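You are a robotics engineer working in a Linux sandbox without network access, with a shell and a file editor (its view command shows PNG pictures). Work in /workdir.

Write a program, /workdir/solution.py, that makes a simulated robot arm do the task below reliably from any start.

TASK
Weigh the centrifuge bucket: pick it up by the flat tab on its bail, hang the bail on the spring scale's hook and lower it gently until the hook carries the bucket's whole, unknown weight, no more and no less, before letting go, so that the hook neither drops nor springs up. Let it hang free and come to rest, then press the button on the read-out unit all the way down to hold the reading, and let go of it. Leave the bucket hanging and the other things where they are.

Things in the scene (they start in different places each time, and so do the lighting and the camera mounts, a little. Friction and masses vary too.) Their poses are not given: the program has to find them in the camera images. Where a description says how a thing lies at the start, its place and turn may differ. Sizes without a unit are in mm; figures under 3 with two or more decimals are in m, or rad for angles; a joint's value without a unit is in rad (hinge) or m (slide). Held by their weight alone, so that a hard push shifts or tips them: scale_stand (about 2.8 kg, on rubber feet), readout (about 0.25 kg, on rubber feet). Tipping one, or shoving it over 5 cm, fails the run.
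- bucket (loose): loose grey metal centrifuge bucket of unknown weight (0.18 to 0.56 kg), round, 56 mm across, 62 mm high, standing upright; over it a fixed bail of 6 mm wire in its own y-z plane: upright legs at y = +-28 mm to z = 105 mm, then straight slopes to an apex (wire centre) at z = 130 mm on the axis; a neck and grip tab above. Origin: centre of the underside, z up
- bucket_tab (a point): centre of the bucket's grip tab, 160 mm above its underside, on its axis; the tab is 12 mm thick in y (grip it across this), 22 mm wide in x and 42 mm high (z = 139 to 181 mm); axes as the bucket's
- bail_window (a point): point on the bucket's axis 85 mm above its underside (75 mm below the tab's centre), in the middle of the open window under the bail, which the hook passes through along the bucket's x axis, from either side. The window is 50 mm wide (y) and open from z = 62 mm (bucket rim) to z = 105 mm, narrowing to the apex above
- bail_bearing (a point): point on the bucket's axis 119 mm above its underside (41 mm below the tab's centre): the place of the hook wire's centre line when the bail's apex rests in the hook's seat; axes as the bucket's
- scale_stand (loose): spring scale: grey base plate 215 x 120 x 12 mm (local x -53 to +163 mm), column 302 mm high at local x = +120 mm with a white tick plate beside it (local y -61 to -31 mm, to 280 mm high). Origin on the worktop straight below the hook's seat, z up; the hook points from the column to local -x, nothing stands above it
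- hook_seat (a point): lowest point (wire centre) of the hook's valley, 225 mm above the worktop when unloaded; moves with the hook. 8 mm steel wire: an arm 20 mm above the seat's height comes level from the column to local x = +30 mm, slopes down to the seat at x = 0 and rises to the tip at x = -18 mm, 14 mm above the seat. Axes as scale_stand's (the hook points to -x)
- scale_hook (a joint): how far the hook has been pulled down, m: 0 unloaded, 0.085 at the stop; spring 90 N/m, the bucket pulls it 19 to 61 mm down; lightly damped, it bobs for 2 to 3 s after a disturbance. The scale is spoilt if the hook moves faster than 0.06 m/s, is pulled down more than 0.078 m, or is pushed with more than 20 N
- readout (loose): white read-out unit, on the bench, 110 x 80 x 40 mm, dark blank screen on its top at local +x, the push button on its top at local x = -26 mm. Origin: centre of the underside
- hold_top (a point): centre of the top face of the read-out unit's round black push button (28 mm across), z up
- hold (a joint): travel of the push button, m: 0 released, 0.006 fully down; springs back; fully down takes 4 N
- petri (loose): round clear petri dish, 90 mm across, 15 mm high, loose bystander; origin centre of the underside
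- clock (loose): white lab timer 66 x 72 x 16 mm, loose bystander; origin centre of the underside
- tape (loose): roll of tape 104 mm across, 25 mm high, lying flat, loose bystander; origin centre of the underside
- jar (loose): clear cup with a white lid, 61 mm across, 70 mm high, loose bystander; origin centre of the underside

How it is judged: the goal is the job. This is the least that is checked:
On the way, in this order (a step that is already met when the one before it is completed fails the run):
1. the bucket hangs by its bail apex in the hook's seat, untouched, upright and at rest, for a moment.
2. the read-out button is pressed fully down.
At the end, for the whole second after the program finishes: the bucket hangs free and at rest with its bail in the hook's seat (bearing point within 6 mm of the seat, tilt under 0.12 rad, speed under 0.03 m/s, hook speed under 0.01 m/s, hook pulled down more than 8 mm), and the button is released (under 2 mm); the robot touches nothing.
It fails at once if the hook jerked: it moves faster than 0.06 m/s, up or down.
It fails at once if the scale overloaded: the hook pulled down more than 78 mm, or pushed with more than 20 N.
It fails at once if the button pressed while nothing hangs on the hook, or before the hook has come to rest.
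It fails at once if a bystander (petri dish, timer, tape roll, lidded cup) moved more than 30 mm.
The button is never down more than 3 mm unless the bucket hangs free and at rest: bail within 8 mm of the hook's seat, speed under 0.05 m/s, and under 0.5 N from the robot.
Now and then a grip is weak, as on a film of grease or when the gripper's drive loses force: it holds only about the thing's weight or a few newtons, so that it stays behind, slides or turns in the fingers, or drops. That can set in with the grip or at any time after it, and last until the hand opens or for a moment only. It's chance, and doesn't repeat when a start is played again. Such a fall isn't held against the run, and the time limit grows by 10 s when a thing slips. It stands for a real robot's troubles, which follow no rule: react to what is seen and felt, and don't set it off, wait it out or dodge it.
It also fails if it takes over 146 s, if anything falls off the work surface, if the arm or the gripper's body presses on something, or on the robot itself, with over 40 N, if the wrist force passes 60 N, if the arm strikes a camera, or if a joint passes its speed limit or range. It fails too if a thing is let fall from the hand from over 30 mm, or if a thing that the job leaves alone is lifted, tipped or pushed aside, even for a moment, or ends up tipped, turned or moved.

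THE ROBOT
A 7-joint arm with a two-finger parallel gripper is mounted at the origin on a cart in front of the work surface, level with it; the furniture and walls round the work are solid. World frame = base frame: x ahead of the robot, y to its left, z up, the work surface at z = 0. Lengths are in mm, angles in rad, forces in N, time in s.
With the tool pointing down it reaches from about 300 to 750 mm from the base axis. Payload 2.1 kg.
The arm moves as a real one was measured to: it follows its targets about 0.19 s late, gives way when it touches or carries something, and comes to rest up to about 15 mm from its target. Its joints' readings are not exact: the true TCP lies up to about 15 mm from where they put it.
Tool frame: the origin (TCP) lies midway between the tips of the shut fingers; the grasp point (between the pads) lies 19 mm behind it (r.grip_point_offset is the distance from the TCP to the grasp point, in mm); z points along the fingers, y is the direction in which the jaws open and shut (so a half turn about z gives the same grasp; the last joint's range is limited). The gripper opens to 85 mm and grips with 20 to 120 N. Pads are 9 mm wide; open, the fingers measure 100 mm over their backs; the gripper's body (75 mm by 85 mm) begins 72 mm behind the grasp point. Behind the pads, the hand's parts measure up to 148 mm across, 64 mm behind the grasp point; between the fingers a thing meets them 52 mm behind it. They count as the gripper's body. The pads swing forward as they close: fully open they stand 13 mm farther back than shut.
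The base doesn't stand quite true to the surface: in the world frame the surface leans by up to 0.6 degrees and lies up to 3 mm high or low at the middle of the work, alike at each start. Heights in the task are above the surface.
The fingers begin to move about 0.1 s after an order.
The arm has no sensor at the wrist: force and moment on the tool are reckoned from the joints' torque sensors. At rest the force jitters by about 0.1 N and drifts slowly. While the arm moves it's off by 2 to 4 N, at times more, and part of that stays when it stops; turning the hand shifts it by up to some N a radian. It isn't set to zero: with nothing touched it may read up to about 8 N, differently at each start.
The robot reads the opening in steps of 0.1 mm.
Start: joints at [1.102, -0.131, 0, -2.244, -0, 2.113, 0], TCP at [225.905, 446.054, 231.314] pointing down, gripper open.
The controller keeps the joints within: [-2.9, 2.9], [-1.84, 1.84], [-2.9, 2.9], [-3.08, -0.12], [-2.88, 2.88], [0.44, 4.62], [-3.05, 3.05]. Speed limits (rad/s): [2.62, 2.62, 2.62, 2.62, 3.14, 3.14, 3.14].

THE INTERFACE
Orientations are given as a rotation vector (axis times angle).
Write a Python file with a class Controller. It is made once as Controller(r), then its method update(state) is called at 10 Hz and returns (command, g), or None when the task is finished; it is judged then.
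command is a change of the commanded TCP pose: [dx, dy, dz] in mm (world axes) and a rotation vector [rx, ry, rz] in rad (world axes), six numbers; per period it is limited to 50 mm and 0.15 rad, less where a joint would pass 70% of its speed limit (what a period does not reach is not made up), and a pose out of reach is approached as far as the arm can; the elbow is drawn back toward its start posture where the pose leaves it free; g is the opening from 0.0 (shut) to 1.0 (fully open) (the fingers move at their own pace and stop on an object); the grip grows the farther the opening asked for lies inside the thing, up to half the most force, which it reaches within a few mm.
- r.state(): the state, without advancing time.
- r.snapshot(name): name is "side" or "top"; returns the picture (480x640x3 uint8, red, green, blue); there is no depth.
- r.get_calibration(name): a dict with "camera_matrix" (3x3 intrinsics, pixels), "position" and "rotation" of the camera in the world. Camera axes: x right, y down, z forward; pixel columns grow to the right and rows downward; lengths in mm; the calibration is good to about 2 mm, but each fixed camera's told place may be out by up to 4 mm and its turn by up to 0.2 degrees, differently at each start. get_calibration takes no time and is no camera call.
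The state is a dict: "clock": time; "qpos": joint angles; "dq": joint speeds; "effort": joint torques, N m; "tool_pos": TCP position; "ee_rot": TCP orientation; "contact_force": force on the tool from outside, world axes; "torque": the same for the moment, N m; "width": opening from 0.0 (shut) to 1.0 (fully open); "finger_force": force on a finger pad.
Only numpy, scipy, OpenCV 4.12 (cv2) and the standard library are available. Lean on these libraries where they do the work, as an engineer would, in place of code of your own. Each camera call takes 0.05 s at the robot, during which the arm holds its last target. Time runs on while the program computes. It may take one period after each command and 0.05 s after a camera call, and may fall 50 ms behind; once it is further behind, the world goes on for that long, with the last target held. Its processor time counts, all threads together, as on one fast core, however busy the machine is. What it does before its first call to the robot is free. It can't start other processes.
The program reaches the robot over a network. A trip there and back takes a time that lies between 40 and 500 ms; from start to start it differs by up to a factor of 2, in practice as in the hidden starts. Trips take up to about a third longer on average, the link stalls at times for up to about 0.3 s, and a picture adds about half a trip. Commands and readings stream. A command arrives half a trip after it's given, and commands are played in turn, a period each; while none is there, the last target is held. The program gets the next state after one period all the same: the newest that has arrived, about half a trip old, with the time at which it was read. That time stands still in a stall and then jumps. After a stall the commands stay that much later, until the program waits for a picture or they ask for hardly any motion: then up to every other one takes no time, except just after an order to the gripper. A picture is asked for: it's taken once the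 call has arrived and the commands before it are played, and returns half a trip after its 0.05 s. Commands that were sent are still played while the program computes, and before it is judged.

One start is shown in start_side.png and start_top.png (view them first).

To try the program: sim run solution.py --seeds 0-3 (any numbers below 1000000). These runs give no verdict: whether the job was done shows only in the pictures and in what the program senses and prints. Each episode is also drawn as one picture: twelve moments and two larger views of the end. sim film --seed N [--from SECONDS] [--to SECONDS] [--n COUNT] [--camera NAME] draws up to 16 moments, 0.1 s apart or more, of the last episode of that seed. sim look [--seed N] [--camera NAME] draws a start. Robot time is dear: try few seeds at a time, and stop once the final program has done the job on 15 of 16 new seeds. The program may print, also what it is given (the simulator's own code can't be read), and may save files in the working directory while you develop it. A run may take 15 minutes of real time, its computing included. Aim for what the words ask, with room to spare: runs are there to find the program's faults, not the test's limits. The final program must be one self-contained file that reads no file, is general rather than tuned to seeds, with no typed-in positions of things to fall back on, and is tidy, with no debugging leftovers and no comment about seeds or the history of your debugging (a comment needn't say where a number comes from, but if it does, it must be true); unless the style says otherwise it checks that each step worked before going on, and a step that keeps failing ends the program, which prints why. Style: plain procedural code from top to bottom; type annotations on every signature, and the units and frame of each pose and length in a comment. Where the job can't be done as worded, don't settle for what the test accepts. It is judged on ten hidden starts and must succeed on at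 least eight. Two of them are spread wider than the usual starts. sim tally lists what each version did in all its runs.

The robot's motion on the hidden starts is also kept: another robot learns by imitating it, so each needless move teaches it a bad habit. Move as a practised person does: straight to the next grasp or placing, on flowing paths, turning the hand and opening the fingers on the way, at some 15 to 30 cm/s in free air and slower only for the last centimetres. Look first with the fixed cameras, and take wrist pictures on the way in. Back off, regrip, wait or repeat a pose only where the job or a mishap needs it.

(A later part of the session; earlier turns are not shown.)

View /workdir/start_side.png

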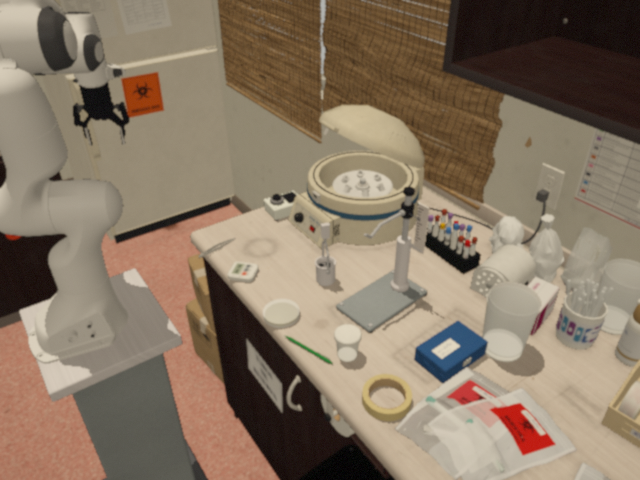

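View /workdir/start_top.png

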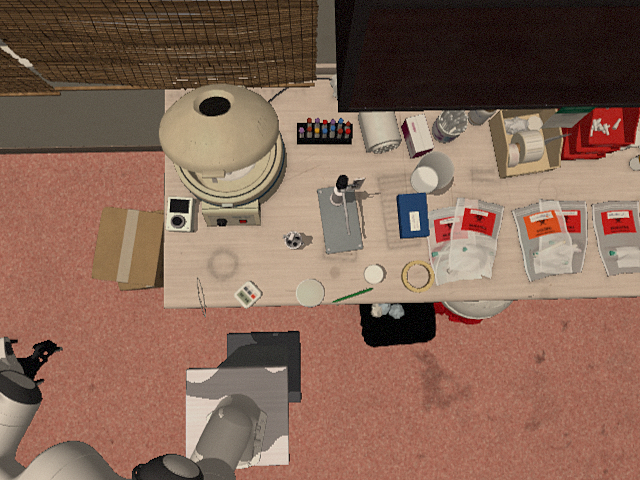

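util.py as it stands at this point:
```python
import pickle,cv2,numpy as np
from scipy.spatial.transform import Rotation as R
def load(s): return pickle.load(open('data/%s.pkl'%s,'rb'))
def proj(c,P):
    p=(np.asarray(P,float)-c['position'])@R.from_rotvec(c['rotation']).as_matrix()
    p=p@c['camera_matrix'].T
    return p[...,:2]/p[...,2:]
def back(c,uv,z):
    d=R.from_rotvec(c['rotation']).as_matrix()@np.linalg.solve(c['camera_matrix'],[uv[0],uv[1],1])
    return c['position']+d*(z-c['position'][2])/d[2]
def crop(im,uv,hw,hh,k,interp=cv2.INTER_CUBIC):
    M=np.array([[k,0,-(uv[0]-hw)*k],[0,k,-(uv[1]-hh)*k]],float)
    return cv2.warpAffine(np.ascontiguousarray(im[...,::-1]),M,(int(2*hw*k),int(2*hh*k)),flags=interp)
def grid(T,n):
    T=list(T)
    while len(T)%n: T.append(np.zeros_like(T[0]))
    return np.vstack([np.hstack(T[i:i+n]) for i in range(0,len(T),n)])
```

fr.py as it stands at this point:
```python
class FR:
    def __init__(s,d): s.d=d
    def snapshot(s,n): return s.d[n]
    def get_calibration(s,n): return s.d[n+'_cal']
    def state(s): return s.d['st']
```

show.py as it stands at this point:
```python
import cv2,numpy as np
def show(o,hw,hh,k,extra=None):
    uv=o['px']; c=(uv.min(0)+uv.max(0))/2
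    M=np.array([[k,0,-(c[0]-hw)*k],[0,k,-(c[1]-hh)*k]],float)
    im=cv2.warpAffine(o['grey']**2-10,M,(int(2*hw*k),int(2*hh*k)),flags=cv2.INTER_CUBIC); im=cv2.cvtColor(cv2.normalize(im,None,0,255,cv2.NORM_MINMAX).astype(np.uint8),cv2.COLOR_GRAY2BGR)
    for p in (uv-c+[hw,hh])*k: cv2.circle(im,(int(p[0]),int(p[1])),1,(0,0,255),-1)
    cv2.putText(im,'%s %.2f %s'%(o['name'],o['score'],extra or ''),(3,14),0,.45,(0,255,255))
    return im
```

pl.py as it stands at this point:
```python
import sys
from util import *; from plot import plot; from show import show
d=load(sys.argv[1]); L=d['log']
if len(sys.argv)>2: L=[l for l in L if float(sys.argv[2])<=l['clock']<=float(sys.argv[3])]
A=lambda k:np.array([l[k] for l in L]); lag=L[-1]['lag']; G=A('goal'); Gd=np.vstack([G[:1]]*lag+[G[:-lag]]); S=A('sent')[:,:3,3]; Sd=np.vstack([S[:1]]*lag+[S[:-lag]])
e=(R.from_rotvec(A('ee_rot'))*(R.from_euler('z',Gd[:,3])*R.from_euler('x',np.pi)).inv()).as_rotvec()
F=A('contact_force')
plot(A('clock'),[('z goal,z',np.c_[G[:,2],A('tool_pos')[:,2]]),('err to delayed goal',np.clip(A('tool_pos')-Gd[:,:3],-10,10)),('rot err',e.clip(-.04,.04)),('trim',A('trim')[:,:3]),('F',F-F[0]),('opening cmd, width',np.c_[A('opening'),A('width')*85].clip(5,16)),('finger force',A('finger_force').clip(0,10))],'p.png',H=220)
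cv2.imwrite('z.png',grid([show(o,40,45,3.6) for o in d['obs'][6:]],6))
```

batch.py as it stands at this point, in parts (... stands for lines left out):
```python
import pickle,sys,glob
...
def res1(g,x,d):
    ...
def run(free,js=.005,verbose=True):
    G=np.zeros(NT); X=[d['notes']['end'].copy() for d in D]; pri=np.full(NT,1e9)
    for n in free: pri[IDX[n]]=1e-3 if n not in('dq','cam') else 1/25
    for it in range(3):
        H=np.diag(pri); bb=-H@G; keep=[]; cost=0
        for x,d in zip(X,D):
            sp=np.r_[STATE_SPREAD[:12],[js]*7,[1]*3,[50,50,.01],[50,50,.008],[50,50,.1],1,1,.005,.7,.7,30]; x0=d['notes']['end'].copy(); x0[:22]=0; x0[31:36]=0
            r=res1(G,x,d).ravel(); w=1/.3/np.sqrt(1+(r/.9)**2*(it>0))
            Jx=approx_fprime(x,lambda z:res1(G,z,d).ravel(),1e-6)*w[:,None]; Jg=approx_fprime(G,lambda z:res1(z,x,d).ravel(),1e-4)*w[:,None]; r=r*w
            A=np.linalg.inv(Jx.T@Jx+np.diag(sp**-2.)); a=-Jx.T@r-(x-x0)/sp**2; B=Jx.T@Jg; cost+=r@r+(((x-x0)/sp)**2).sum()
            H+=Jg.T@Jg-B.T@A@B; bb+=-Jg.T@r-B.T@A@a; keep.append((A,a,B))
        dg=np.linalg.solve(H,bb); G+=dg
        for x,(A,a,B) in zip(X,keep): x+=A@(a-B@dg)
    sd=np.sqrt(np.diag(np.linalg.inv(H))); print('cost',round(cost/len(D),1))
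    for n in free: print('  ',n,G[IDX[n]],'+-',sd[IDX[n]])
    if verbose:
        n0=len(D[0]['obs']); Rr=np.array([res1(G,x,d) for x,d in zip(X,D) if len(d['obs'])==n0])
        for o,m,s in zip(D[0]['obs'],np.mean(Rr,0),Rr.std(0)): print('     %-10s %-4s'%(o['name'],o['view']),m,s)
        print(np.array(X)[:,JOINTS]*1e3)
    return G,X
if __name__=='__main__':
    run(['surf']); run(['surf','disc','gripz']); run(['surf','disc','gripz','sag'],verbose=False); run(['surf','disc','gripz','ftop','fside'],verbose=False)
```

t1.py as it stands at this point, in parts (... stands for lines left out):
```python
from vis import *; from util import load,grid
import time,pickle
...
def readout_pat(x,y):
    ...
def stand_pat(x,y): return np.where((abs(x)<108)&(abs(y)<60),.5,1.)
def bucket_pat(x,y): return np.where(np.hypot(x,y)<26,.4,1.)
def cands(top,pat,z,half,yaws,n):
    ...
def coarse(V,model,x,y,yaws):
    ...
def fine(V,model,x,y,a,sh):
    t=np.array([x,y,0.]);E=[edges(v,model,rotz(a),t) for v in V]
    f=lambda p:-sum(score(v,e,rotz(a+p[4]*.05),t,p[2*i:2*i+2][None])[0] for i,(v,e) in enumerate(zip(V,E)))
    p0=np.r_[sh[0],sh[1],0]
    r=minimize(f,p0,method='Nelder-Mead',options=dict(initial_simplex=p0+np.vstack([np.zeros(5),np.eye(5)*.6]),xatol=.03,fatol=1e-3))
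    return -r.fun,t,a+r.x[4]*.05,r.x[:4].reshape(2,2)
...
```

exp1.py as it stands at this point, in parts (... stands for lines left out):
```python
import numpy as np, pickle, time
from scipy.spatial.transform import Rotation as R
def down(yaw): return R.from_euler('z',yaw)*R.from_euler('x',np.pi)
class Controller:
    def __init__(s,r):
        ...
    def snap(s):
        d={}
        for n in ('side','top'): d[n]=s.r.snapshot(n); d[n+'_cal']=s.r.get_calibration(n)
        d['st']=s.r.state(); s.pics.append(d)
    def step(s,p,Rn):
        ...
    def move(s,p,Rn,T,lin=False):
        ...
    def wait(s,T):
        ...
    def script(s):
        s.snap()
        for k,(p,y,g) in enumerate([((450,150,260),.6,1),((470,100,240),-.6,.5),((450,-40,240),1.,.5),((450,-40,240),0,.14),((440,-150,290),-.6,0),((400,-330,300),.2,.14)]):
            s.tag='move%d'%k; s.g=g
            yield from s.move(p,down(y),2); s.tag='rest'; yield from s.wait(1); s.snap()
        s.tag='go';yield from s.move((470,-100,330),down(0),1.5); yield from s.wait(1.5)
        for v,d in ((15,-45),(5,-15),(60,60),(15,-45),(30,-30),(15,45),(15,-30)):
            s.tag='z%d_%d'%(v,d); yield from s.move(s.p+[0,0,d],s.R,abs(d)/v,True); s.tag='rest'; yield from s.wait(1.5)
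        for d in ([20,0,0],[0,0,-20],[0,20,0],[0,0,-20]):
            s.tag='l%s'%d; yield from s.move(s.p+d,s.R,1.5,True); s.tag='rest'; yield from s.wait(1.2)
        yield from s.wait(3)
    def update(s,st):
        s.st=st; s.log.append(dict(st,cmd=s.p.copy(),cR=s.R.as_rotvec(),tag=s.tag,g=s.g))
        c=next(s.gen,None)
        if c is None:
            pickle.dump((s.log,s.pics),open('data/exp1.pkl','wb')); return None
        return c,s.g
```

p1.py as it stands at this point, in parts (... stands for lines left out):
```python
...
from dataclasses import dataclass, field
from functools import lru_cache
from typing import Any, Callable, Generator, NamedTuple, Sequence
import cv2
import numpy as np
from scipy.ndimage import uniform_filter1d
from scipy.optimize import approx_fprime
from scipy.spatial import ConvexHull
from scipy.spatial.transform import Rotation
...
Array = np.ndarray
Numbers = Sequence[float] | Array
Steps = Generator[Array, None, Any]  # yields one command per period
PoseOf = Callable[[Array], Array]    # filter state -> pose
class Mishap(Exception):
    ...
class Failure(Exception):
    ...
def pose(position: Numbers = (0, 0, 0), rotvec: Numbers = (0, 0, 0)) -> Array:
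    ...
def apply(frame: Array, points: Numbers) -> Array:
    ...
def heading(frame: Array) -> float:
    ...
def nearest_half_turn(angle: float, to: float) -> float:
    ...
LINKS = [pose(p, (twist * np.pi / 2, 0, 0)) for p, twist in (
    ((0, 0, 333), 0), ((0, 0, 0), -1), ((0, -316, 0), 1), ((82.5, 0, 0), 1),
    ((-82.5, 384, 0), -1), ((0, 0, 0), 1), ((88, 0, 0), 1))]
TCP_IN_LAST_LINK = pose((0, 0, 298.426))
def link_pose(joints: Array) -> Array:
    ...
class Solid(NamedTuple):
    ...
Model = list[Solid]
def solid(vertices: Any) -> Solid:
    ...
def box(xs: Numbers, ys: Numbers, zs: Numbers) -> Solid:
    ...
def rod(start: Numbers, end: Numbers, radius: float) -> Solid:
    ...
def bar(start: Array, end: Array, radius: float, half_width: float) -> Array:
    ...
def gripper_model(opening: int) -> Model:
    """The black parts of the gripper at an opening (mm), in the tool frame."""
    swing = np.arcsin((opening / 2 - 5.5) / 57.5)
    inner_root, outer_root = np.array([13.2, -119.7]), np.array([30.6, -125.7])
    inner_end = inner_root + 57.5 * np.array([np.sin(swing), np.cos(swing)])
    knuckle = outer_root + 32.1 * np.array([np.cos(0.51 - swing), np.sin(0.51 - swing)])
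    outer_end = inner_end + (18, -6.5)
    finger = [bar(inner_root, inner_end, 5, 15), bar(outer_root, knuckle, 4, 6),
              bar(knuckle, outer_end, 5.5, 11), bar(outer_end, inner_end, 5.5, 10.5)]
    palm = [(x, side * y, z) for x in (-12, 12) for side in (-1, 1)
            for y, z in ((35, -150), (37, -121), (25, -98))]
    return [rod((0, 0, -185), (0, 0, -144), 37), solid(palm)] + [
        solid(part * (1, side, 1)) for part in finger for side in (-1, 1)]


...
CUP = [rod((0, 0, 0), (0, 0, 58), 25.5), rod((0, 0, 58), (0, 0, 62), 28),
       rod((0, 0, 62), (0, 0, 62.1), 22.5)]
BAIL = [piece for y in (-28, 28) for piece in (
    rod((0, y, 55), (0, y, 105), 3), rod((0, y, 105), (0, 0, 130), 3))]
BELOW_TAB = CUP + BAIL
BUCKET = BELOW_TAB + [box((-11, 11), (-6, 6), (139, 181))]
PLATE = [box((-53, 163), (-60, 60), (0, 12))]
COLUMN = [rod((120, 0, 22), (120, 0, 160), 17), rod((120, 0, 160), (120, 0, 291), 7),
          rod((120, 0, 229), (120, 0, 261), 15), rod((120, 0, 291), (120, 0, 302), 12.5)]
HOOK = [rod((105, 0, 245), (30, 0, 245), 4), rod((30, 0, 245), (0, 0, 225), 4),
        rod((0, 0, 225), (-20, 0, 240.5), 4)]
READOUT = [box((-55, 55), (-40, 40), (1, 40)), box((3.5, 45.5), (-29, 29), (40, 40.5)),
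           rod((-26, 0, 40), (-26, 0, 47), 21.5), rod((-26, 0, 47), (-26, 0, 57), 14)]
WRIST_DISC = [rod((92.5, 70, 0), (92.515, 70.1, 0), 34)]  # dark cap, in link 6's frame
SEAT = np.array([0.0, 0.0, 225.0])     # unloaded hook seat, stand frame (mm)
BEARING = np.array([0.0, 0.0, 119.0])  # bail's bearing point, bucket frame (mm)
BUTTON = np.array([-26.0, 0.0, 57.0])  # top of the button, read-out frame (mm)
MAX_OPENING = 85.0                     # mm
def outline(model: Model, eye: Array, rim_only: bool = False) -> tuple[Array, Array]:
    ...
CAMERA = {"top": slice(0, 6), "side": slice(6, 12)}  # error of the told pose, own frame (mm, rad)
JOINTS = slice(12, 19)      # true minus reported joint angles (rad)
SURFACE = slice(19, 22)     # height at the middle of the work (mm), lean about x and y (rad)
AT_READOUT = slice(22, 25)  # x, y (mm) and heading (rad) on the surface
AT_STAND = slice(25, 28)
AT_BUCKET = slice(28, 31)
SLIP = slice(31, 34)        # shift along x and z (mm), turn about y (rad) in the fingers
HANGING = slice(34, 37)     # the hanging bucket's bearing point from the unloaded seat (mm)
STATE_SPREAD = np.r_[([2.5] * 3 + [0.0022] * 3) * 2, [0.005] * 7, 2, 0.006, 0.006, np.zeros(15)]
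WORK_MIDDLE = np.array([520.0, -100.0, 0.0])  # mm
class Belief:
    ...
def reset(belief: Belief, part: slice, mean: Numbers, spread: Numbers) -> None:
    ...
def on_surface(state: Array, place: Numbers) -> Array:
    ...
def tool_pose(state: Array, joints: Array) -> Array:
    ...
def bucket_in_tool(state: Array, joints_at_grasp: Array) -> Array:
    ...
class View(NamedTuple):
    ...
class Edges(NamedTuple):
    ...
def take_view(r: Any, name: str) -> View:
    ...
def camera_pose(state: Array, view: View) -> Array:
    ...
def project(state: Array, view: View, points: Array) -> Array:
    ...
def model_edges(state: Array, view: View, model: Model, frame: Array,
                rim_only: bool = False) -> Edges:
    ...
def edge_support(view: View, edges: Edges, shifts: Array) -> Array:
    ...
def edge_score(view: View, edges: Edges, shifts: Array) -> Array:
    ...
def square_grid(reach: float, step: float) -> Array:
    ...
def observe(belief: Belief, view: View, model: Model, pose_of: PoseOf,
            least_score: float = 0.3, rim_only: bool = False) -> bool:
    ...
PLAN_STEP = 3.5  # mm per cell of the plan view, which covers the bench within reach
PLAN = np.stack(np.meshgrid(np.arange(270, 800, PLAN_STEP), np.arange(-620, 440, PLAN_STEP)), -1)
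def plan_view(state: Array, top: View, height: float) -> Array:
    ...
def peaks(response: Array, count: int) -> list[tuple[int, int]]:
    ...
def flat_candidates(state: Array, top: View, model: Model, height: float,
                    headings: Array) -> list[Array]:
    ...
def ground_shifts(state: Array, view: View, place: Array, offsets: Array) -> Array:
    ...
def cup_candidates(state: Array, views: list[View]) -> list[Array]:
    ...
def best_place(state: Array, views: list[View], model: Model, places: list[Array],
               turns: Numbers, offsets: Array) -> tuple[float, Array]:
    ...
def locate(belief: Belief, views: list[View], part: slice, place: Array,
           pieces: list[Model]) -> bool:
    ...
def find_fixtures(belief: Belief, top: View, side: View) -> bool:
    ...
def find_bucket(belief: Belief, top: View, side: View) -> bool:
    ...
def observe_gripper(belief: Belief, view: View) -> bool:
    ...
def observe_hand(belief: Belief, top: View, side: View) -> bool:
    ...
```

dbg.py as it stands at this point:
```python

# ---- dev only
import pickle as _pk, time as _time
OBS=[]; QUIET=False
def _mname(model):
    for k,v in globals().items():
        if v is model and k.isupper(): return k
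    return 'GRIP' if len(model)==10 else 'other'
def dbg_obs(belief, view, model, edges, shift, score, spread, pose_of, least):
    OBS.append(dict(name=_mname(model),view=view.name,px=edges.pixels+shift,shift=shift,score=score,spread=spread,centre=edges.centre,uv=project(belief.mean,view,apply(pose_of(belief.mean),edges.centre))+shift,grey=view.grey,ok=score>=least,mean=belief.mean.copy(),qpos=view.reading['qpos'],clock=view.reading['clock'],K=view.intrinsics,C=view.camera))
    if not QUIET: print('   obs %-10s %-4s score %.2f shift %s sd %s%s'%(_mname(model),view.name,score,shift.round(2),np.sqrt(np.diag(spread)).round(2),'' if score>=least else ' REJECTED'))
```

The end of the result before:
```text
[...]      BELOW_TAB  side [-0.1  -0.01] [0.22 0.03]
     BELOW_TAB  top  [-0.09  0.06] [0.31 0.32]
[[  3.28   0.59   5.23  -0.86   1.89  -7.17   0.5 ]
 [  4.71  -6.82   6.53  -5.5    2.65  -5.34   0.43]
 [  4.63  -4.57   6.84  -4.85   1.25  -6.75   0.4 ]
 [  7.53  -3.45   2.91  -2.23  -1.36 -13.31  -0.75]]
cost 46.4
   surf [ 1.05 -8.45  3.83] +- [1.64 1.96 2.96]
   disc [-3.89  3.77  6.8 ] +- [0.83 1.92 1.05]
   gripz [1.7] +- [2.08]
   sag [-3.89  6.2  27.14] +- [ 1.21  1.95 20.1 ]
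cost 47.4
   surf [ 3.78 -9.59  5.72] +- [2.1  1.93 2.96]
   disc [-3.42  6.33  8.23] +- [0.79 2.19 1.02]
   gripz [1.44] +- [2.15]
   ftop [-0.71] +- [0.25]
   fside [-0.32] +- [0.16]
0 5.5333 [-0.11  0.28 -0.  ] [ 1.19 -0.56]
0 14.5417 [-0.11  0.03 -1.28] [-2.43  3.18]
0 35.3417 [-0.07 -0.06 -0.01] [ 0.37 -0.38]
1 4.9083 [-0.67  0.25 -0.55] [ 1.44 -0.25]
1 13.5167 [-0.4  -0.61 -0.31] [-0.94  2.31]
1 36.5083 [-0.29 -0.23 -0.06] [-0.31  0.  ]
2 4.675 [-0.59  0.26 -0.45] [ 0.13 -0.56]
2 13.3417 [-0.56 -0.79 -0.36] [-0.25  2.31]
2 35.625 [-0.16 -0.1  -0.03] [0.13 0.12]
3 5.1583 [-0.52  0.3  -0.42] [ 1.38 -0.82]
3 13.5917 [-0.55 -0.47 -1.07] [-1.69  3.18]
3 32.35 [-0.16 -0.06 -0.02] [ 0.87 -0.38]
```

```bash
cd /workdir; cat > b2.py <<'E'
exec(open('batch.py').read().split("if __name__")[0].replace("1/25","1/400 if n=='dq' else 1/25"))
run(['surf','dq'],js=.002); run(['surf','dq','disc','gripz'],js=.002);run(['surf','dq','cam'],js=.002,verbose=False)
E
OMP_NUM_THREADS=1 python3 b2.py a
cat > t12.py <<'E'
from util import load; from fr import FR
exec(open('p1.py').read())
np.set_printoptions(suppress=True,precision=3,linewidth=200)
# in-image rotation and scale of the gripper silhouette
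L,P=load('exp1'); x=Belief().mean
from scipy.optimize import minimize
def go(d):
    v=take_view(FR(d),'side'); m=gripper_model(round(85*min(1,d['st']['width']))); e=model_edges(x,v,m,tool_pose(x,d['st']['qpos']),True); g=square_grid(6,.5); s=g[edge_score(v,e,g).argmax()]; c=e.pixels.mean(0)
    def f(p):
        a=p[2]/30; return -edge_score(v,e._replace(pixels=c+(e.pixels-c)@np.array([[np.cos(a),np.sin(a)],[-np.sin(a),np.cos(a)]])),p[None,:2])[0]
    p0=np.r_[s,0]; r=minimize(f,p0,method='Nelder-Mead',options=dict(initial_simplex=p0+np.vstack([np.zeros(3),np.eye(3)*.5]))); return r.x/[1,1,30]
print(np.array([go(d) for d in P]).T); print(np.array([go(load(s)) for s in range(20)]).T)
E
python3 t12.py
```

```text
cost 50.6
   surf [ 4.26 -6.83  4.59] +- [1.02 1.83 2.91]
   dq [ -0.8  -10.6    3.64  -9.03  17.31  -7.03  -2.98] +- [ 5.36  2.23  5.58  1.94  2.36  2.31 18.86]
     READOUT    top  [-0.12 -0.21] [0.18 0.1 ]
     READOUT    side [-0.09  0.37] [0.16 0.24]
     PLATE      top  [-0.12  0.25] [0.21 0.15]
     COLUMN     top  [ 0.29 -0.27] [0.21 0.1 ]
     PLATE      side [0.2  0.16] [0.43 0.07]
     COLUMN     side [-0.19 -0.23] [0.3  0.11]
     BUCKET     top  [ 0.31 -0.14] [0.33 0.2 ]
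     BUCKET     side [-0.09 -0.14] [0.22 0.23]
     GRIP       side [0.07 0.15] [0.15 0.15]
     GRIP       top  [0.11 0.33] [0.13 0.32]
     GRIP       side [-0.13 -0.06] [0.16 0.58]
     WRIST_DISC top  [-0.09 -0.4 ] [0.15 0.13]
     GRIP       side [0.6  0.22] [0.14 0.41]
     WRIST_DISC top  [-0.66  0.6 ] [0.54 0.24]
     BELOW_TAB  side [-0.3  -0.06] [0.29 0.12]
     GRIP       side [ 0.09 -0.62] [0.19 0.5 ]
     WRIST_DISC top  [0.21 0.01] [0.27 0.15]
     BELOW_TAB  side [-0.14 -0.  ] [0.24 0.04]
     BELOW_TAB  top  [-0.07 -0.02] [0.33 0.34]
[[-1.05  1.49 -0.74  0.81  0.01  0.38  0.01]
 [ 0.18 -1.47  0.4  -0.2   0.59  0.98  0.04]
 [ 0.32  0.13  0.46 -0.5   0.46  0.36  0.04]
 [ 0.55 -0.27 -0.08 -0.2  -0.88 -1.79 -0.12]]
cost 39.4
   surf [ 2.31 -8.58  3.99] +- [1.68 1.96 2.94]
   dq [ -1.48  -1.57  16.81   2.91 -10.93 -27.95  10.43] +- [ 5.67  2.87  5.83  2.74  5.57  4.27 19.29]
   disc [-8.1   4.16 11.14] +- [1.21 1.79 1.7 ]
   gripz [3.17] +- [1.84]
     READOUT    top  [-0.15 -0.17] [0.17 0.09]
     READOUT    side [-0.05  0.38] [0.14 0.23]
     PLATE      top  [-0.16  0.31] [0.22 0.14]
     COLUMN     top  [ 0.33 -0.28] [0.22 0.12]
     PLATE      side [0.2 0.1] [0.42 0.09]
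     COLUMN     side [-0.18 -0.19] [0.31 0.11]
     BUCKET     top  [ 0.22 -0.07] [0.2  0.13]
     BUCKET     side [-0.24 -0.06] [0.33 0.26]
     GRIP       side [ 0.1  -0.05] [0.2  0.12]
     GRIP       top  [0.13 0.33] [0.14 0.34]
     GRIP       side [-0.   -0.09] [0.25 0.46]
     WRIST_DISC top  [-0.01 -0.27] [0.13 0.12]
     GRIP       side [0.28 0.01] [0.1  0.35]
     WRIST_DISC top  [-0.13  0.34] [0.35 0.21]
     BELOW_TAB  side [ 0.01 -0.09] [0.16 0.12]
     GRIP       side [-0.09 -0.11] [0.16 0.45]
     WRIST_DISC top  [-0.28 -0.11] [0.43 0.19]
     BELOW_TAB  side [-0.09 -0.  ] [0.26 0.03]
     BELOW_TAB  top  [-0.08  0.02] [0.32 0.34]
[[-0.5   1.56 -0.44  0.68  0.32  1.25  0.09]
 [-0.08 -1.5   0.23  0.05  0.29  0.33  0.04]
 [ 0.05 -0.37  0.5  -0.49 -0.21 -0.22  0.04]
 [ 0.51  0.29 -0.13 -0.22 -0.52 -1.65 -0.07]]
cost 42.7
   surf [ 1.78 -8.15  7.47] +- [1.45 2.14 3.41]
   dq [ -1.92  -2.61   6.45  -3.    21.44 -10.56  -9.4 ] +- [ 6.38  3.6   6.08  2.61  2.94  2.58 19.11]
   cam [ 4.48 -6.88 -2.27 -4.58 -3.48 -3.89 -0.47  1.64 -1.44  2.62  0.07 -0.83] +- [2.29 2.28 1.83 1.99 1.88 2.8  3.   2.59 2.26 1.97 2.39 2.14]
[[-1.764 -2.06  -2.35  -2.111 -2.105 -2.403 -1.529]
 [ 1.919  1.772  0.524  1.719  1.303 -0.271  0.486]
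 [ 0.029  0.034  0.043  0.034  0.012  0.031  0.001]]
[[-1.783  0.455 -2.54   0.099 -2.295 -2.786 -0.125 -2.935  0.163 -3.63  -2.777 -2.564 -3.626 -2.257 -2.566 -1.525 -1.124 -2.184 -3.21  -2.09 ]
 [ 1.937  2.131  0.027  3.286  1.889  0.632  0.58   1.917  3.056  1.523  0.313  0.414  2.382  1.269  2.538  2.396  2.127  3.317  0.192  1.719]
 [ 0.03   0.033  0.03   0.028  0.028  0.034  0.032  0.024  0.033  0.033  0.029  0.028  0.033  0.032  0.03   0.035  0.027  0.03   0.029  0.026]]
```

```bash
cd /workdir; python3 - <<'E'
s=open('exp1.py').read()
a=s.index('        for k,(p,y,g)'); b=s.index('    def update')
s=s[:a]+'''        for p,y,t in [((400,250,300),.9,(0,0)),((520,150,330),-.2,(0,-.7)),((600,120,330),.4,(.5,0)),((400,50,200),-.6,(0,0)),((420,-50,350),.9,(-.6,0)),((560,-100,420),0,(0,-.8)),((600,-250,400),-.6,(0,0)),((450,-400,400),-.6,(.5,-.4)),((380,-300,380),.2,(-.5,0)),((380,-150,330),-1.2,(0,.3)),((400,-100,150),-.6,(0,0))]:
            s.g=.55
            yield from s.move(p,R.from_rotvec([t[0],t[1],0])*down(y),2); yield from s.wait(.5); s.snap()
'''+s[b:]
s=s.replace("open('data/exp1.pkl','wb')","open('data/cal_%d.pkl'%time.time_ns(),'wb')").replace("d[n+'_cal']=s.r.get_calibration(n)","d[n+'_st']=s.r.state(); d[n+'_cal']=s.r.get_calibration(n)")
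open('exp3.py','w').write(s)
E
sim run exp3.py --seeds 4-5
cat > cal.py <<'E'
import glob,pickle
from util import load,grid; from show import show
from scipy.optimize import minimize
exec(open('p1.py').read().replace('#DBG ','')+open('dbg.py').read()); QUIET=True
class FR:
    def __init__(s,d): s.d=d
    def snapshot(s,n): s.n=n; return s.d[n]
    def get_calibration(s,n): return s.d[n+'_cal']
    def state(s): return s.d.get(s.n+'_st',s.d['st'])
EP=[pickle.load(open(f,'rb'))[1] for f in sorted(glob.glob('data/cal_*.pkl'))]+[load('exp1')[1]]
def meas(x,v,m,T,rim,rot):
    e=model_edges(x,v,m,T,rim); g=square_grid(8,.5); c=np.average(e.pixels,axis=0,weights=e.lengths); s=g[edge_score(v,e,g).argmax()]
    def px(p):
        a=p[2]/30*rot; return c+(e.pixels-c)@np.array([[np.cos(a),np.sin(a)],[-np.sin(a),np.cos(a)]])
    f=lambda p:-edge_score(v,e._replace(pixels=px(p)),p[None,:2])[0]
    p0=np.r_[s,0]; r=minimize(f,p0,method='Nelder-Mead',options=dict(initial_simplex=p0+np.vstack([np.zeros(3),np.eye(3)*.5]))); p=r.x
    out=[]
    for dz in ((-25,25) if rot else (0,)):
        cen=e.centre+[0,0,dz]; u=project(x,v,apply(T,cen)); a=p[2]/30*rot
        out.append(dict(centre=cen,uv=c+(u-c)@np.array([[np.cos(a),np.sin(a)],[-np.sin(a),np.cos(a)]])+p[:2],view=v.name,K=v.intrinsics,C=v.camera,qpos=v.reading['qpos'],score=-r.fun,px=px(p)+p[:2],grey=v.grey,tau=v.reading['effort']))
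    return out
OUT=[];T=[]
for P in EP:
    OBS.clear(); b=Belief(); top,side=[take_view(FR(P[0]),n) for n in ('top','side')]; find_fixtures(b,top,side); find_bucket(b,top,side); O=[dict(o,tau=np.zeros(7)) for o in OBS]; x=b.mean
    for d in P:
        top,side=[take_view(FR(d),n) for n in ('top','side')]; m=gripper_model(round(85*min(1,d['st']['width'])))
        for n,o in (('GRIP',meas(x,side,m,tool_pose(x,side.reading['qpos']),True,1)),('GRIP',meas(x,top,m,tool_pose(x,top.reading['qpos']),True,0)),('WRIST_DISC',meas(x,top,WRIST_DISC,link_pose(top.reading['qpos'][:6]),False,0))):
            for q in o: q['name']=n
            if P is EP[0]: T.append(show(o[0],45,45,2.6))
            if o[0]['score']>(.9 if n!='GRIP' else .55): O+=o
    OUT.append(dict(obs=[{k:v for k,v in o.items() if k!='grey'} for o in O],notes=dict(end=x)))
pickle.dump(OUT,open('calobs.pkl','wb')); cv2.imwrite('z.png',grid(T,9))
E
OMP_NUM_THREADS=1 python3 cal.py >/dev/null
```

View /workdir/z.png

```text
seed 4: ran (46.5 s)
  peaks (forces smoothed over 0.04 s; joint_speed as a share of its limit): {'wrist_N': 0.74, 'joint_speed': 0.38}
seed 5: ran (40.59 s)
  peaks (forces smoothed over 0.04 s; joint_speed as a share of its limit): {'wrist_N': 0.74, 'joint_speed': 0.38}
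seed 4 drawn, picture: /workdir/pics/film_29_4.png
seed 5 drawn, picture: /workdir/pics/film_29_5.png
2 run
```

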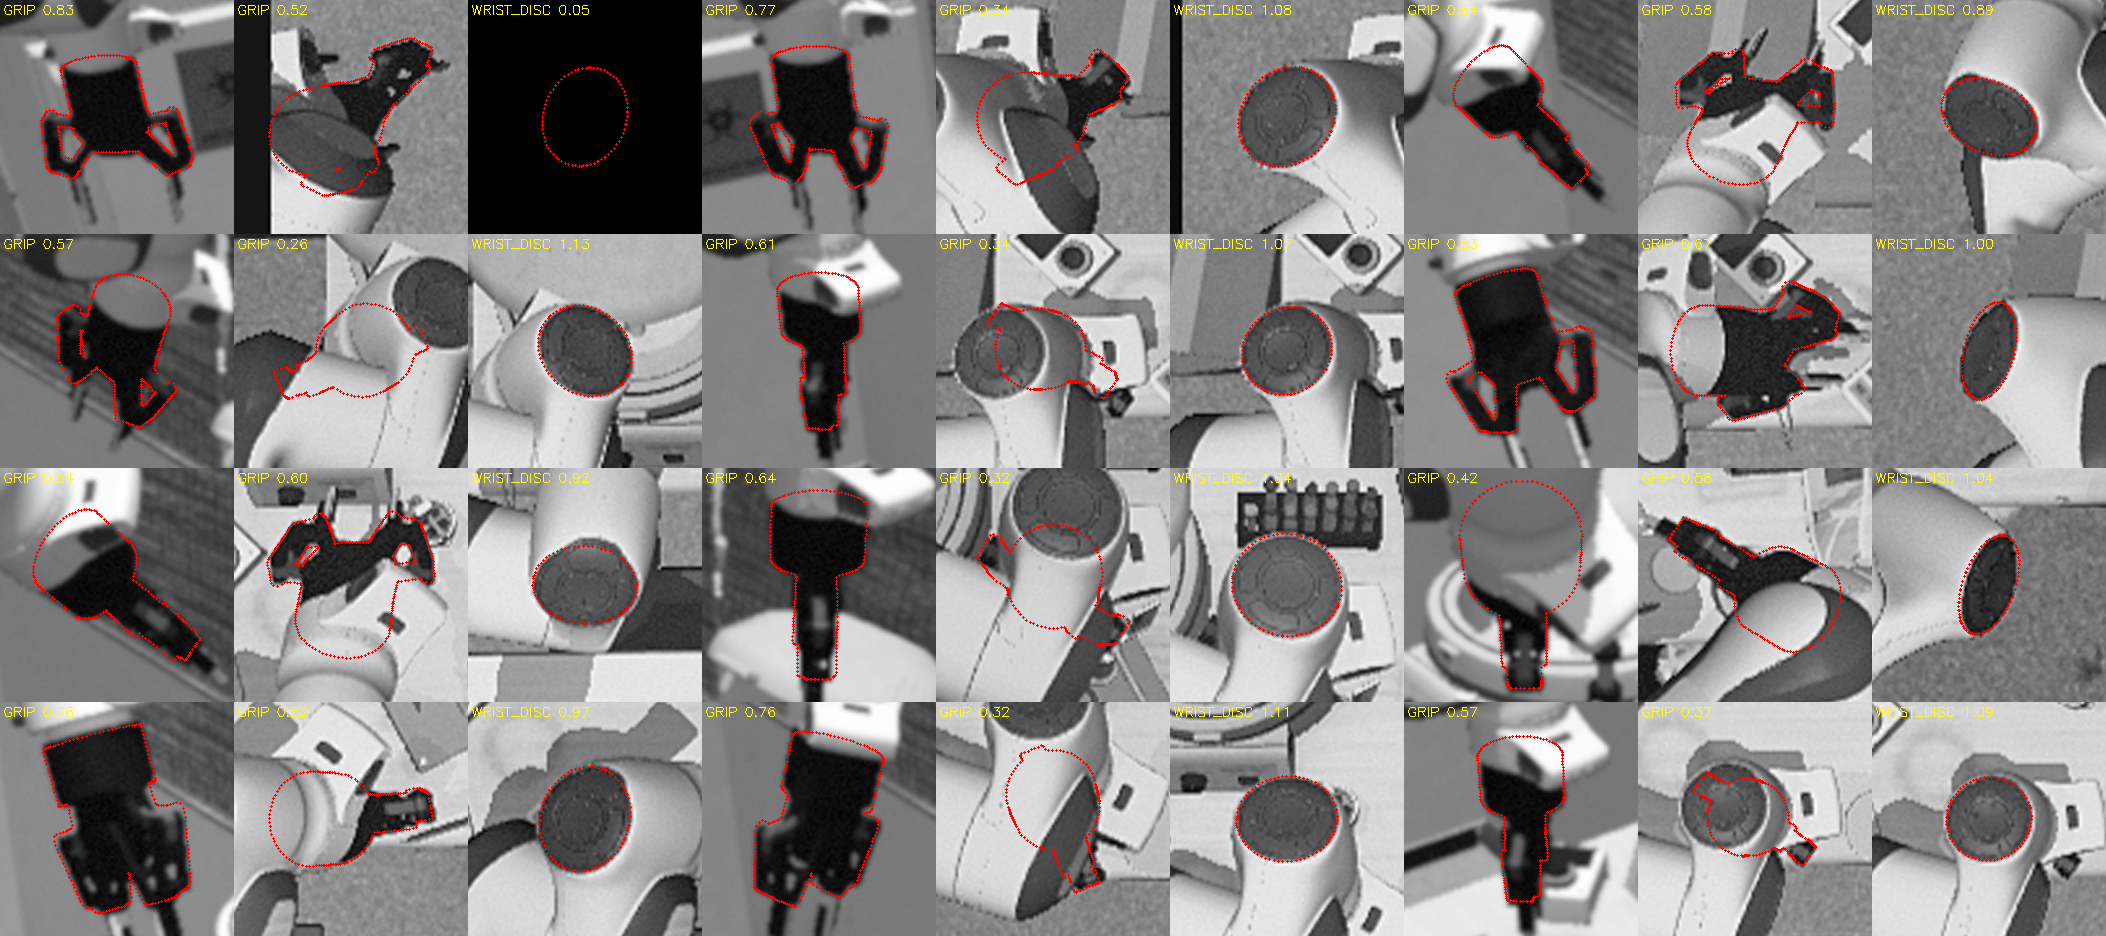

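```bash
cd /workdir; python3 - <<'E'
s=open('p1.py').read()
s=s.replace('''    return [rod((0, 0, -185), (0, 0, -144), 37), solid(palm)] + [''','''    flange = rod((0, 0, -260), (0, 0, -188), 44)  # hides the body's top but is not matched itself
    flange = Solid(flange.planes, *(part[:0] for part in flange[1:]))
    return [flange, rod((0, 0, -190), (0, 0, -144), 37), solid(palm)] + [''')
open('p1.py','w').write(s)
E
sed -i 's/len(model)==10/len(model)==11/' dbg.py; export OMP_NUM_THREADS=1; python3 cal.py >/dev/null
cat > b2.py <<'E'
exec(open('batch.py').read().split("if __name__")[0].replace("1/25","1/400 if n=='dq' else 1/25"))
C=pickle.load(open('calobs.pkl','rb')); D+=C
def rep(G,X):
    for x,d in list(zip(X,D))[-3:]:
        r=res1(G,x,d); print('    ',{k:np.sqrt(np.mean(r[[(o['name'],o['view'])==k for o in d['obs']]]**2,0)).round(2).tolist() for k in (('GRIP','side'),('GRIP','top'),('WRIST_DISC','top'))},x[JOINTS]*1e3)
for fr in (['surf','dq','disc','gripz'],['surf','dq','disc','gripz','sag'],['surf','dq','disc','gripz','ftop','fside'],['surf','dq','disc','gripz','ftop','fside','cam']):
    rep(*run(fr,js=.002,verbose=False))
run(['surf','dq','disc','gripz'],js=.002)
E
python3 b2.py a
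```

```text
cost 79.8
   surf [-1.56 -8.98  5.01] +- [0.71 1.35 2.2 ]
   dq [ -1.19   3.23   5.65  -3.14  21.65 -12.06  40.96] +- [1.81 1.4  1.81 1.39 1.77 2.19 6.05]
   disc [-4.62  2.75  1.04] +- [0.5  0.41 0.4 ]
   gripz [-0.34] +- [0.33]
     {('GRIP', 'side'): [0.36, 0.66], ('GRIP', 'top'): [0.75, 0.22], ('WRIST_DISC', 'top'): [0.2, 0.23]} [-0.15  0.35  0.46 -0.47  0.4   2.09 -0.02]
     {('GRIP', 'side'): [0.34, 0.64], ('GRIP', 'top'): [1.65, 1.79], ('WRIST_DISC', 'top'): [0.2, 0.17]} [ 0.49  0.25 -0.19 -0.52  0.15  1.76 -0.01]
     {('GRIP', 'side'): [0.24, 0.52], ('GRIP', 'top'): [0.43, 0.27], ('WRIST_DISC', 'top'): [0.12, 0.08]} [-0.19  0.26 -0.58 -0.27  1.32 -0.94  0.46]
cost 77.9
   surf [-2.34 -8.45  4.98] +- [0.73 1.35 2.2 ]
   dq [-0.21  2.58  4.59 -4.93 23.58 -9.09 42.43] +- [1.82 1.45 1.82 1.42 1.79 2.29 6.12]
   disc [-4.23  2.6   0.76] +- [0.51 0.42 0.4 ]
   gripz [-0.06] +- [0.4]
   sag [ 0.04  5.44 -3.75] +- [0.26 0.9  3.85]
     {('GRIP', 'side'): [0.36, 0.51], ('GRIP', 'top'): [0.73, 0.25], ('WRIST_DISC', 'top'): [0.26, 0.22]} [-0.5   0.58  0.37 -0.7  -0.    2.06  0.04]
     {('GRIP', 'side'): [0.32, 0.57], ('GRIP', 'top'): [1.64, 1.86], ('WRIST_DISC', 'top'): [0.22, 0.19]} [ 0.08  0.32 -0.06  0.05 -0.39  1.42 -0.01]
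     {('GRIP', 'side'): [0.24, 0.52], ('GRIP', 'top'): [0.42, 0.31], ('WRIST_DISC', 'top'): [0.15, 0.08]} [-0.23  0.1  -0.46  0.    1.06 -0.9   0.39]
cost 79.6
   surf [-1.34 -9.39  5.25] +- [0.75 1.38 2.22]
   dq [ -1.24   3.26   5.67  -2.61  22.09 -11.55  41.83] +- [1.81 1.4  1.81 1.44 1.81 2.24 6.09]
   disc [-4.42  2.75  0.98] +- [0.52 0.41 0.4 ]
   gripz [-0.34] +- [0.33]
   ftop [-0.18] +- [0.13]
   fside [-0.05] +- [0.1]
     {('GRIP', 'side'): [0.37, 0.65], ('GRIP', 'top'): [0.74, 0.22], ('WRIST_DISC', 'top'): [0.2, 0.24]} [-0.15  0.3   0.43 -0.65  0.39  2.   -0.  ]
     {('GRIP', 'side'): [0.34, 0.64], ('GRIP', 'top'): [1.65, 1.82], ('WRIST_DISC', 'top'): [0.21, 0.16]} [ 0.52  0.18 -0.27 -0.7   0.12  1.73 -0.01]
     {('GRIP', 'side'): [0.24, 0.52], ('GRIP', 'top'): [0.42, 0.27], ('WRIST_DISC', 'top'): [0.12, 0.08]} [-0.2   0.29 -0.58 -0.16  1.26 -1.    0.46]
cost 75.9
   surf [-2.45 -9.11  6.93] +- [0.84 1.5  2.35]
   dq [-0.84  4.3   5.69 -3.59 22.65 -9.77 42.8 ] +- [2.96 1.51 1.83 1.49 1.87 2.39 6.25]
   disc [-3.69  2.32  1.03] +- [0.56 0.48 0.42]
   gripz [-0.18] +- [0.35]
   ftop [-0.13] +- [0.31]
   fside [-0.03] +- [0.32]
   cam [ 2.48 -3.87  1.14 -3.48 -1.6  -3.3  -0.19  2.28  0.51  0.46 -0.1   1.14] +- [1.62 1.46 2.93 1.24 1.22 2.5  2.59 1.68 4.02 1.23 2.18 1.76]
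     {('GRIP', 'side'): [0.36, 0.64], ('GRIP', 'top'): [0.69, 0.23], ('WRIST_DISC', 'top'): [0.17, 0.24]} [-0.04 -0.19  0.53 -0.89  0.2   2.19  0.07]
     {('GRIP', 'side'): [0.33, 0.63], ('GRIP', 'top'): [1.64, 1.81], ('WRIST_DISC', 'top'): [0.23, 0.15]} [ 0.58 -0.28 -0.05 -0.89 -0.13  1.96  0.05]
     {('GRIP', 'side'): [0.25, 0.52], ('GRIP', 'top'): [0.39, 0.28], ('WRIST_DISC', 'top'): [0.1, 0.09]} [-0.19  0.59 -0.61 -0.17  0.98 -0.58  0.35]
cost 79.8
   surf [-1.56 -8.98  5.01] +- [0.71 1.35 2.2 ]
   dq [ -1.19   3.23   5.65  -3.14  21.65 -12.06  40.96] +- [1.81 1.4  1.81 1.39 1.77 2.19 6.05]
   disc [-4.62  2.75  1.04] +- [0.5  0.41 0.4 ]
   gripz [-0.34] +- [0.33]
     READOUT    top  [-0.08 -0.19] [0.19 0.1 ]
     READOUT    side [-0.09  0.27] [0.16 0.21]
     PLATE      top  [-0.17  0.29] [0.21 0.15]
     COLUMN     top  [ 0.34 -0.29] [0.22 0.1 ]
     PLATE      side [0.13 0.18] [0.43 0.09]
     COLUMN     side [-0.08 -0.36] [0.3  0.14]
     BUCKET     top  [ 0.41 -0.09] [0.38 0.17]
     BUCKET     side [-0.07 -0.33] [0.24 0.22]
     GRIP       side [0.08 0.21] [0.16 0.13]
     GRIP       top  [0.13 0.46] [0.17 0.33]
     GRIP       side [-0.09  0.05] [0.18 0.45]
     WRIST_DISC top  [-0.14 -0.42] [0.16 0.11]
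     GRIP       side [0.25 0.07] [0.09 0.36]
     WRIST_DISC top  [-0.25  1.05] [0.37 0.32]
     BELOW_TAB  side [-0.24  0.03] [0.25 0.09]
     GRIP       side [ 0.16 -0.37] [0.17 0.43]
     WRIST_DISC top  [-0.09 -0.37] [0.36 0.2 ]
     BELOW_TAB  side [-0.13 -0.01] [0.23 0.03]
     BELOW_TAB  top  [-0.04  0.05] [0.31 0.33]
[[-0.76  1.39 -0.33  1.12 -0.48  0.25  0.01]
 [-0.08 -1.6   0.31  0.15  0.23 -0.17  0.04]
 [ 0.1  -0.22  0.56 -0.21  0.01 -0.75  0.03]
 [ 0.58 -0.4  -0.18  0.17 -1.41 -2.36 -0.1 ]
 [-0.15  0.35  0.46 -0.47  0.4   2.09 -0.02]
 [ 0.49  0.25 -0.19 -0.52  0.15  1.76 -0.01]
 [-0.19  0.26 -0.58 -0.27  1.32 -0.94  0.46]]
```

```bash
cd /workdir; cat > b3.py <<'E'
exec(open('batch.py').read().split("if __name__")[0].replace("1/25","1/400 if n=='dq' else 1/25"))
C=pickle.load(open('calobs.pkl','rb')); D+=C
G,X=run(['surf','dq','disc','gripz'],js=.002,verbose=False)
for x,d in zip(X,D):
    r=res1(G,x,d); O=d['obs']; prev=O[0]['qpos']
    for i,o in enumerate(O):
        if o['name']=='WRIST_DISC':
            s=[p for p in O[:i] if p['name']=='GRIP' and p['view']=='side'][-1]; f=lambda q:apply(link_pose(q[:6]),(88,72,0))
            print(f(o['qpos']).round(),'res',r[i],'side-top',f(s['qpos'])-f(o['qpos']),'dq',(o['qpos']-prev), 'q7 %.2f'%o['qpos'][6],'score %.2f'%o['score']); prev=o['qpos']
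    print()
E
python3 b3.py a; python3 pl.py a_0
```

View /workdir/z.png

```text
cost 79.8
   surf [-1.56 -8.98  5.01] +- [0.71 1.35 2.2 ]
   dq [ -1.19   3.23   5.65  -3.14  21.65 -12.06  40.96] +- [1.81 1.4  1.81 1.39 1.77 2.19 6.05]
   disc [-4.62  2.75  1.04] +- [0.5  0.41 0.4 ]
   gripz [-0.34] +- [0.33]
[494. 139. 566.] res [-0.03 -0.43] side-top [ 0.06 -0.28  0.  ] dq [-0.6   0.07 -0.23 -0.01 -0.03  0.07  0.74] q7 0.74 score 1.07
[ 558. -362.  656.] res [-0.58  1.59] side-top [-0.02 -0.21  1.29] dq [-0.85  0.42 -0.05  0.77  0.12 -0.36 -1.8 ] q7 -1.06 score 1.11
[ 521. -129.  463.] res [ 0.14 -0.36] side-top [0.01 0.1  0.01] dq [ 0.02 -0.18  0.37 -0.78 -0.08  0.59  0.36] q7 -0.70 score 1.11

[543. 170. 563.] res [ 0.03 -0.41] side-top [ 0.27 -0.49  0.56] dq [-0.54  0.24 -0.27  0.19  0.02  0.04 -0.08] q7 -0.08 score 1.10
[ 526. -288.  658.] res [0.05 0.9 ] side-top [0.48 0.42 0.31] dq [-0.82  0.02  0.    0.28  0.   -0.24 -0.35] q7 -0.43 score 1.13
[480. -53. 461.] res [-0.62 -0.21] side-top [-0.03  0.28  0.07] dq [ 0.01 -0.09  0.4  -0.67 -0.01  0.56  0.38] q7 -0.05 score 1.12

[537. 190. 566.] res [-0.39 -0.26] side-top [ 0.28 -0.5   0.46] dq [-0.51  0.24 -0.26  0.19  0.01  0.03 -0.25] q7 -0.25 score 1.08
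[ 533. -289.  658.] res [0.19 0.78] side-top [0.63 0.55 0.36] dq [-0.84  0.04 -0.01  0.3   0.01 -0.24 -0.13] q7 -0.38 score 1.09
[483. -91. 462.] res [-0.19 -0.22] side-top [-0.01  0.16  0.03] dq [-0.04 -0.09  0.38 -0.67 -0.01  0.56  0.3 ] q7 -0.08 score 1.08

[558. 167. 568.] res [-0.18 -0.58] side-top [ 0.23 -0.51  0.43] dq [-0.6   0.27 -0.23  0.24  0.02  0.01  1.24] q7 1.24 score 1.06
[ 515. -339.  661.] res [-0.65  0.93] side-top [0.55 0.25 1.08] dq [-0.83  0.05 -0.06  0.3   0.02 -0.24 -1.98] q7 -0.74 score 1.11
[ 497. -160.  462.] res [ 0.31 -0.69] side-top [0.01 0.15 0.03] dq [-0.07 -0.05  0.37 -0.61 -0.03  0.55  0.28] q7 -0.46 score 1.10

[397. 248. 665.] res [0.02 0.12] side-top [-0.03  0.09 -0.05] dq [-0.34 -0.15 -0.18  0.02 -0.05 -0.15 -0.28] q7 -0.28 score 1.08
[595. -55. 652.] res [-0.3   0.13] side-top [-0.11  0.13  0.12] dq [-0.43  0.4  -0.18  0.45  0.6  -0.13 -0.3 ] q7 -0.58 score 1.13
[408.  49. 568.] res [0.33 0.15] side-top [ 0.01  0.   -0.04] dq [-0.2  -0.49  0.36 -0.8  -0.53  0.34  1.28] q7 0.70 score 1.07
[425. 159. 654.] res [0.04 0.23] side-top [-0.01 -0.06  0.03] dq [ 0.04  0.    0.08  0.31 -0.56 -0.46 -1.21] q7 -0.51 score 1.00
[ 301. -100.  679.] res [-0.19 -0.08] side-top [0.03 0.09 0.01] dq [-0.15 -0.16 -0.3  -0.24  0.63  1.03  0.21] q7 -0.30 score 0.92
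[ 596. -249.  766.] res [-0.14 -0.45] side-top [-0.11  0.19  0.21] dq [-0.31  0.84  0.09  1.25 -0.05 -1.18  0.47] q7 0.17 score 1.04
[ 311. -566.  694.] res [0.14 0.33] side-top [0.38 0.27 0.09] dq [-0.65 -0.07  0.05 -0.21  0.56 -0.09 -0.59] q7 -0.42 score 1.04
[ 385. -128.  706.] res [ 0.29 -0.28] side-top [-0.03 -0.04  0.01] dq [ 0.22 -0.7   0.32 -0.83 -0.96  0.56 -0.14] q7 -0.56 score 0.97
[ 486. -146.  680.] res [-0.09  0.16] side-top [-0.06  0.08  0.12] dq [ 0.1   0.23  0.05  0.23  0.3  -0.47  1.4 ] q7 0.84 score 1.11
[405. -97. 520.] res [0.17 0.01] side-top [ 0.01  0.01 -0.03] dq [ 0.29 -0.04 -0.19 -0.55  0.07  0.76 -0.48] q7 0.36 score 1.09

[397. 248. 665.] res [ 0.27 -0.08] side-top [-0.02  0.06 -0.02] dq [-0.34 -0.15 -0.18  0.02 -0.05 -0.15 -0.28] q7 -0.28 score 1.09
[595. -55. 652.] res [-0.17 -0.14] side-top [-0.07 -0.14  0.06] dq [-0.44  0.4  -0.18  0.45  0.6  -0.13 -0.3 ] q7 -0.58 score 1.14
[408.  49. 568.] res [ 0.18 -0.12] side-top [ 0.01 -0.02 -0.01] dq [-0.2  -0.49  0.36 -0.8  -0.53  0.34  1.28] q7 0.70 score 1.06
[425. 159. 654.] res [0.   0.14] side-top [-0.01 -0.06  0.05] dq [ 0.04  0.    0.08  0.31 -0.56 -0.46 -1.21] q7 -0.51 score 0.99
[ 596. -249.  766.] res [-0.38  0.06] side-top [-0.13  0.03  0.15] dq [-0.46  0.68 -0.21  1.01  0.59 -0.15  0.68] q7 0.17 score 1.08
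[ 311. -566.  694.] res [0.21 0.09] side-top [0.04 0.04 0.02] dq [-0.65 -0.07  0.05 -0.21  0.56 -0.09 -0.59] q7 -0.42 score 1.04
[ 385. -128.  706.] res [0.11 0.16] side-top [ 0.01 -0.01 -0.02] dq [ 0.22 -0.7   0.32 -0.83 -0.96  0.56 -0.14] q7 -0.56 score 0.98
[ 486. -146.  680.] res [-0.15 -0.06] side-top [-0.04  0.08  0.1 ] dq [ 0.1   0.23  0.05  0.23  0.3  -0.47  1.4 ] q7 0.84 score 1.15
[405. -97. 520.] res [-0.02 -0.4 ] side-top [ 0.02  0.05 -0.  ] dq [ 0.29 -0.04 -0.19 -0.55  0.07  0.76 -0.48] q7 0.36 score 1.10

[443. 151. 626.] res [-0.19  0.05] side-top [0. 0. 0.] dq [-0.56 -0.12 -0.21 -0.06 -0.07 -0.04 -0.21] q7 -0.21 score 1.10
[467. 102. 609.] res [0.01 0.  ] side-top [0. 0. 0.] dq [-0.27  0.05  0.15  0.    0.04  0.02  1.02] q7 0.81 score 1.08
[457. -38. 608.] res [0.11 0.13] side-top [0. 0. 0.] dq [-0.16 -0.07 -0.13 -0.06 -0.04  0.   -1.83] q7 -1.02 score 1.11
[455. -39. 609.] res [ 0.01 -0.06] side-top [0. 0. 0.] dq [-0.19  0.    0.17 -0.    0.05 -0.    0.92] q7 -0.10 score 1.12
[ 436. -148.  655.] res [ 0.03 -0.06] side-top [0. 0. 0.] dq [-0.2  -0.02 -0.03  0.1   0.   -0.09  0.37] q7 0.27 score 1.10
[ 396. -324.  666.] res [0.2  0.12] side-top [0. 0. 0.] dq [-0.24  0.15 -0.12  0.18 -0.01 -0.03 -1.12] q7 -0.85 score 1.10
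```

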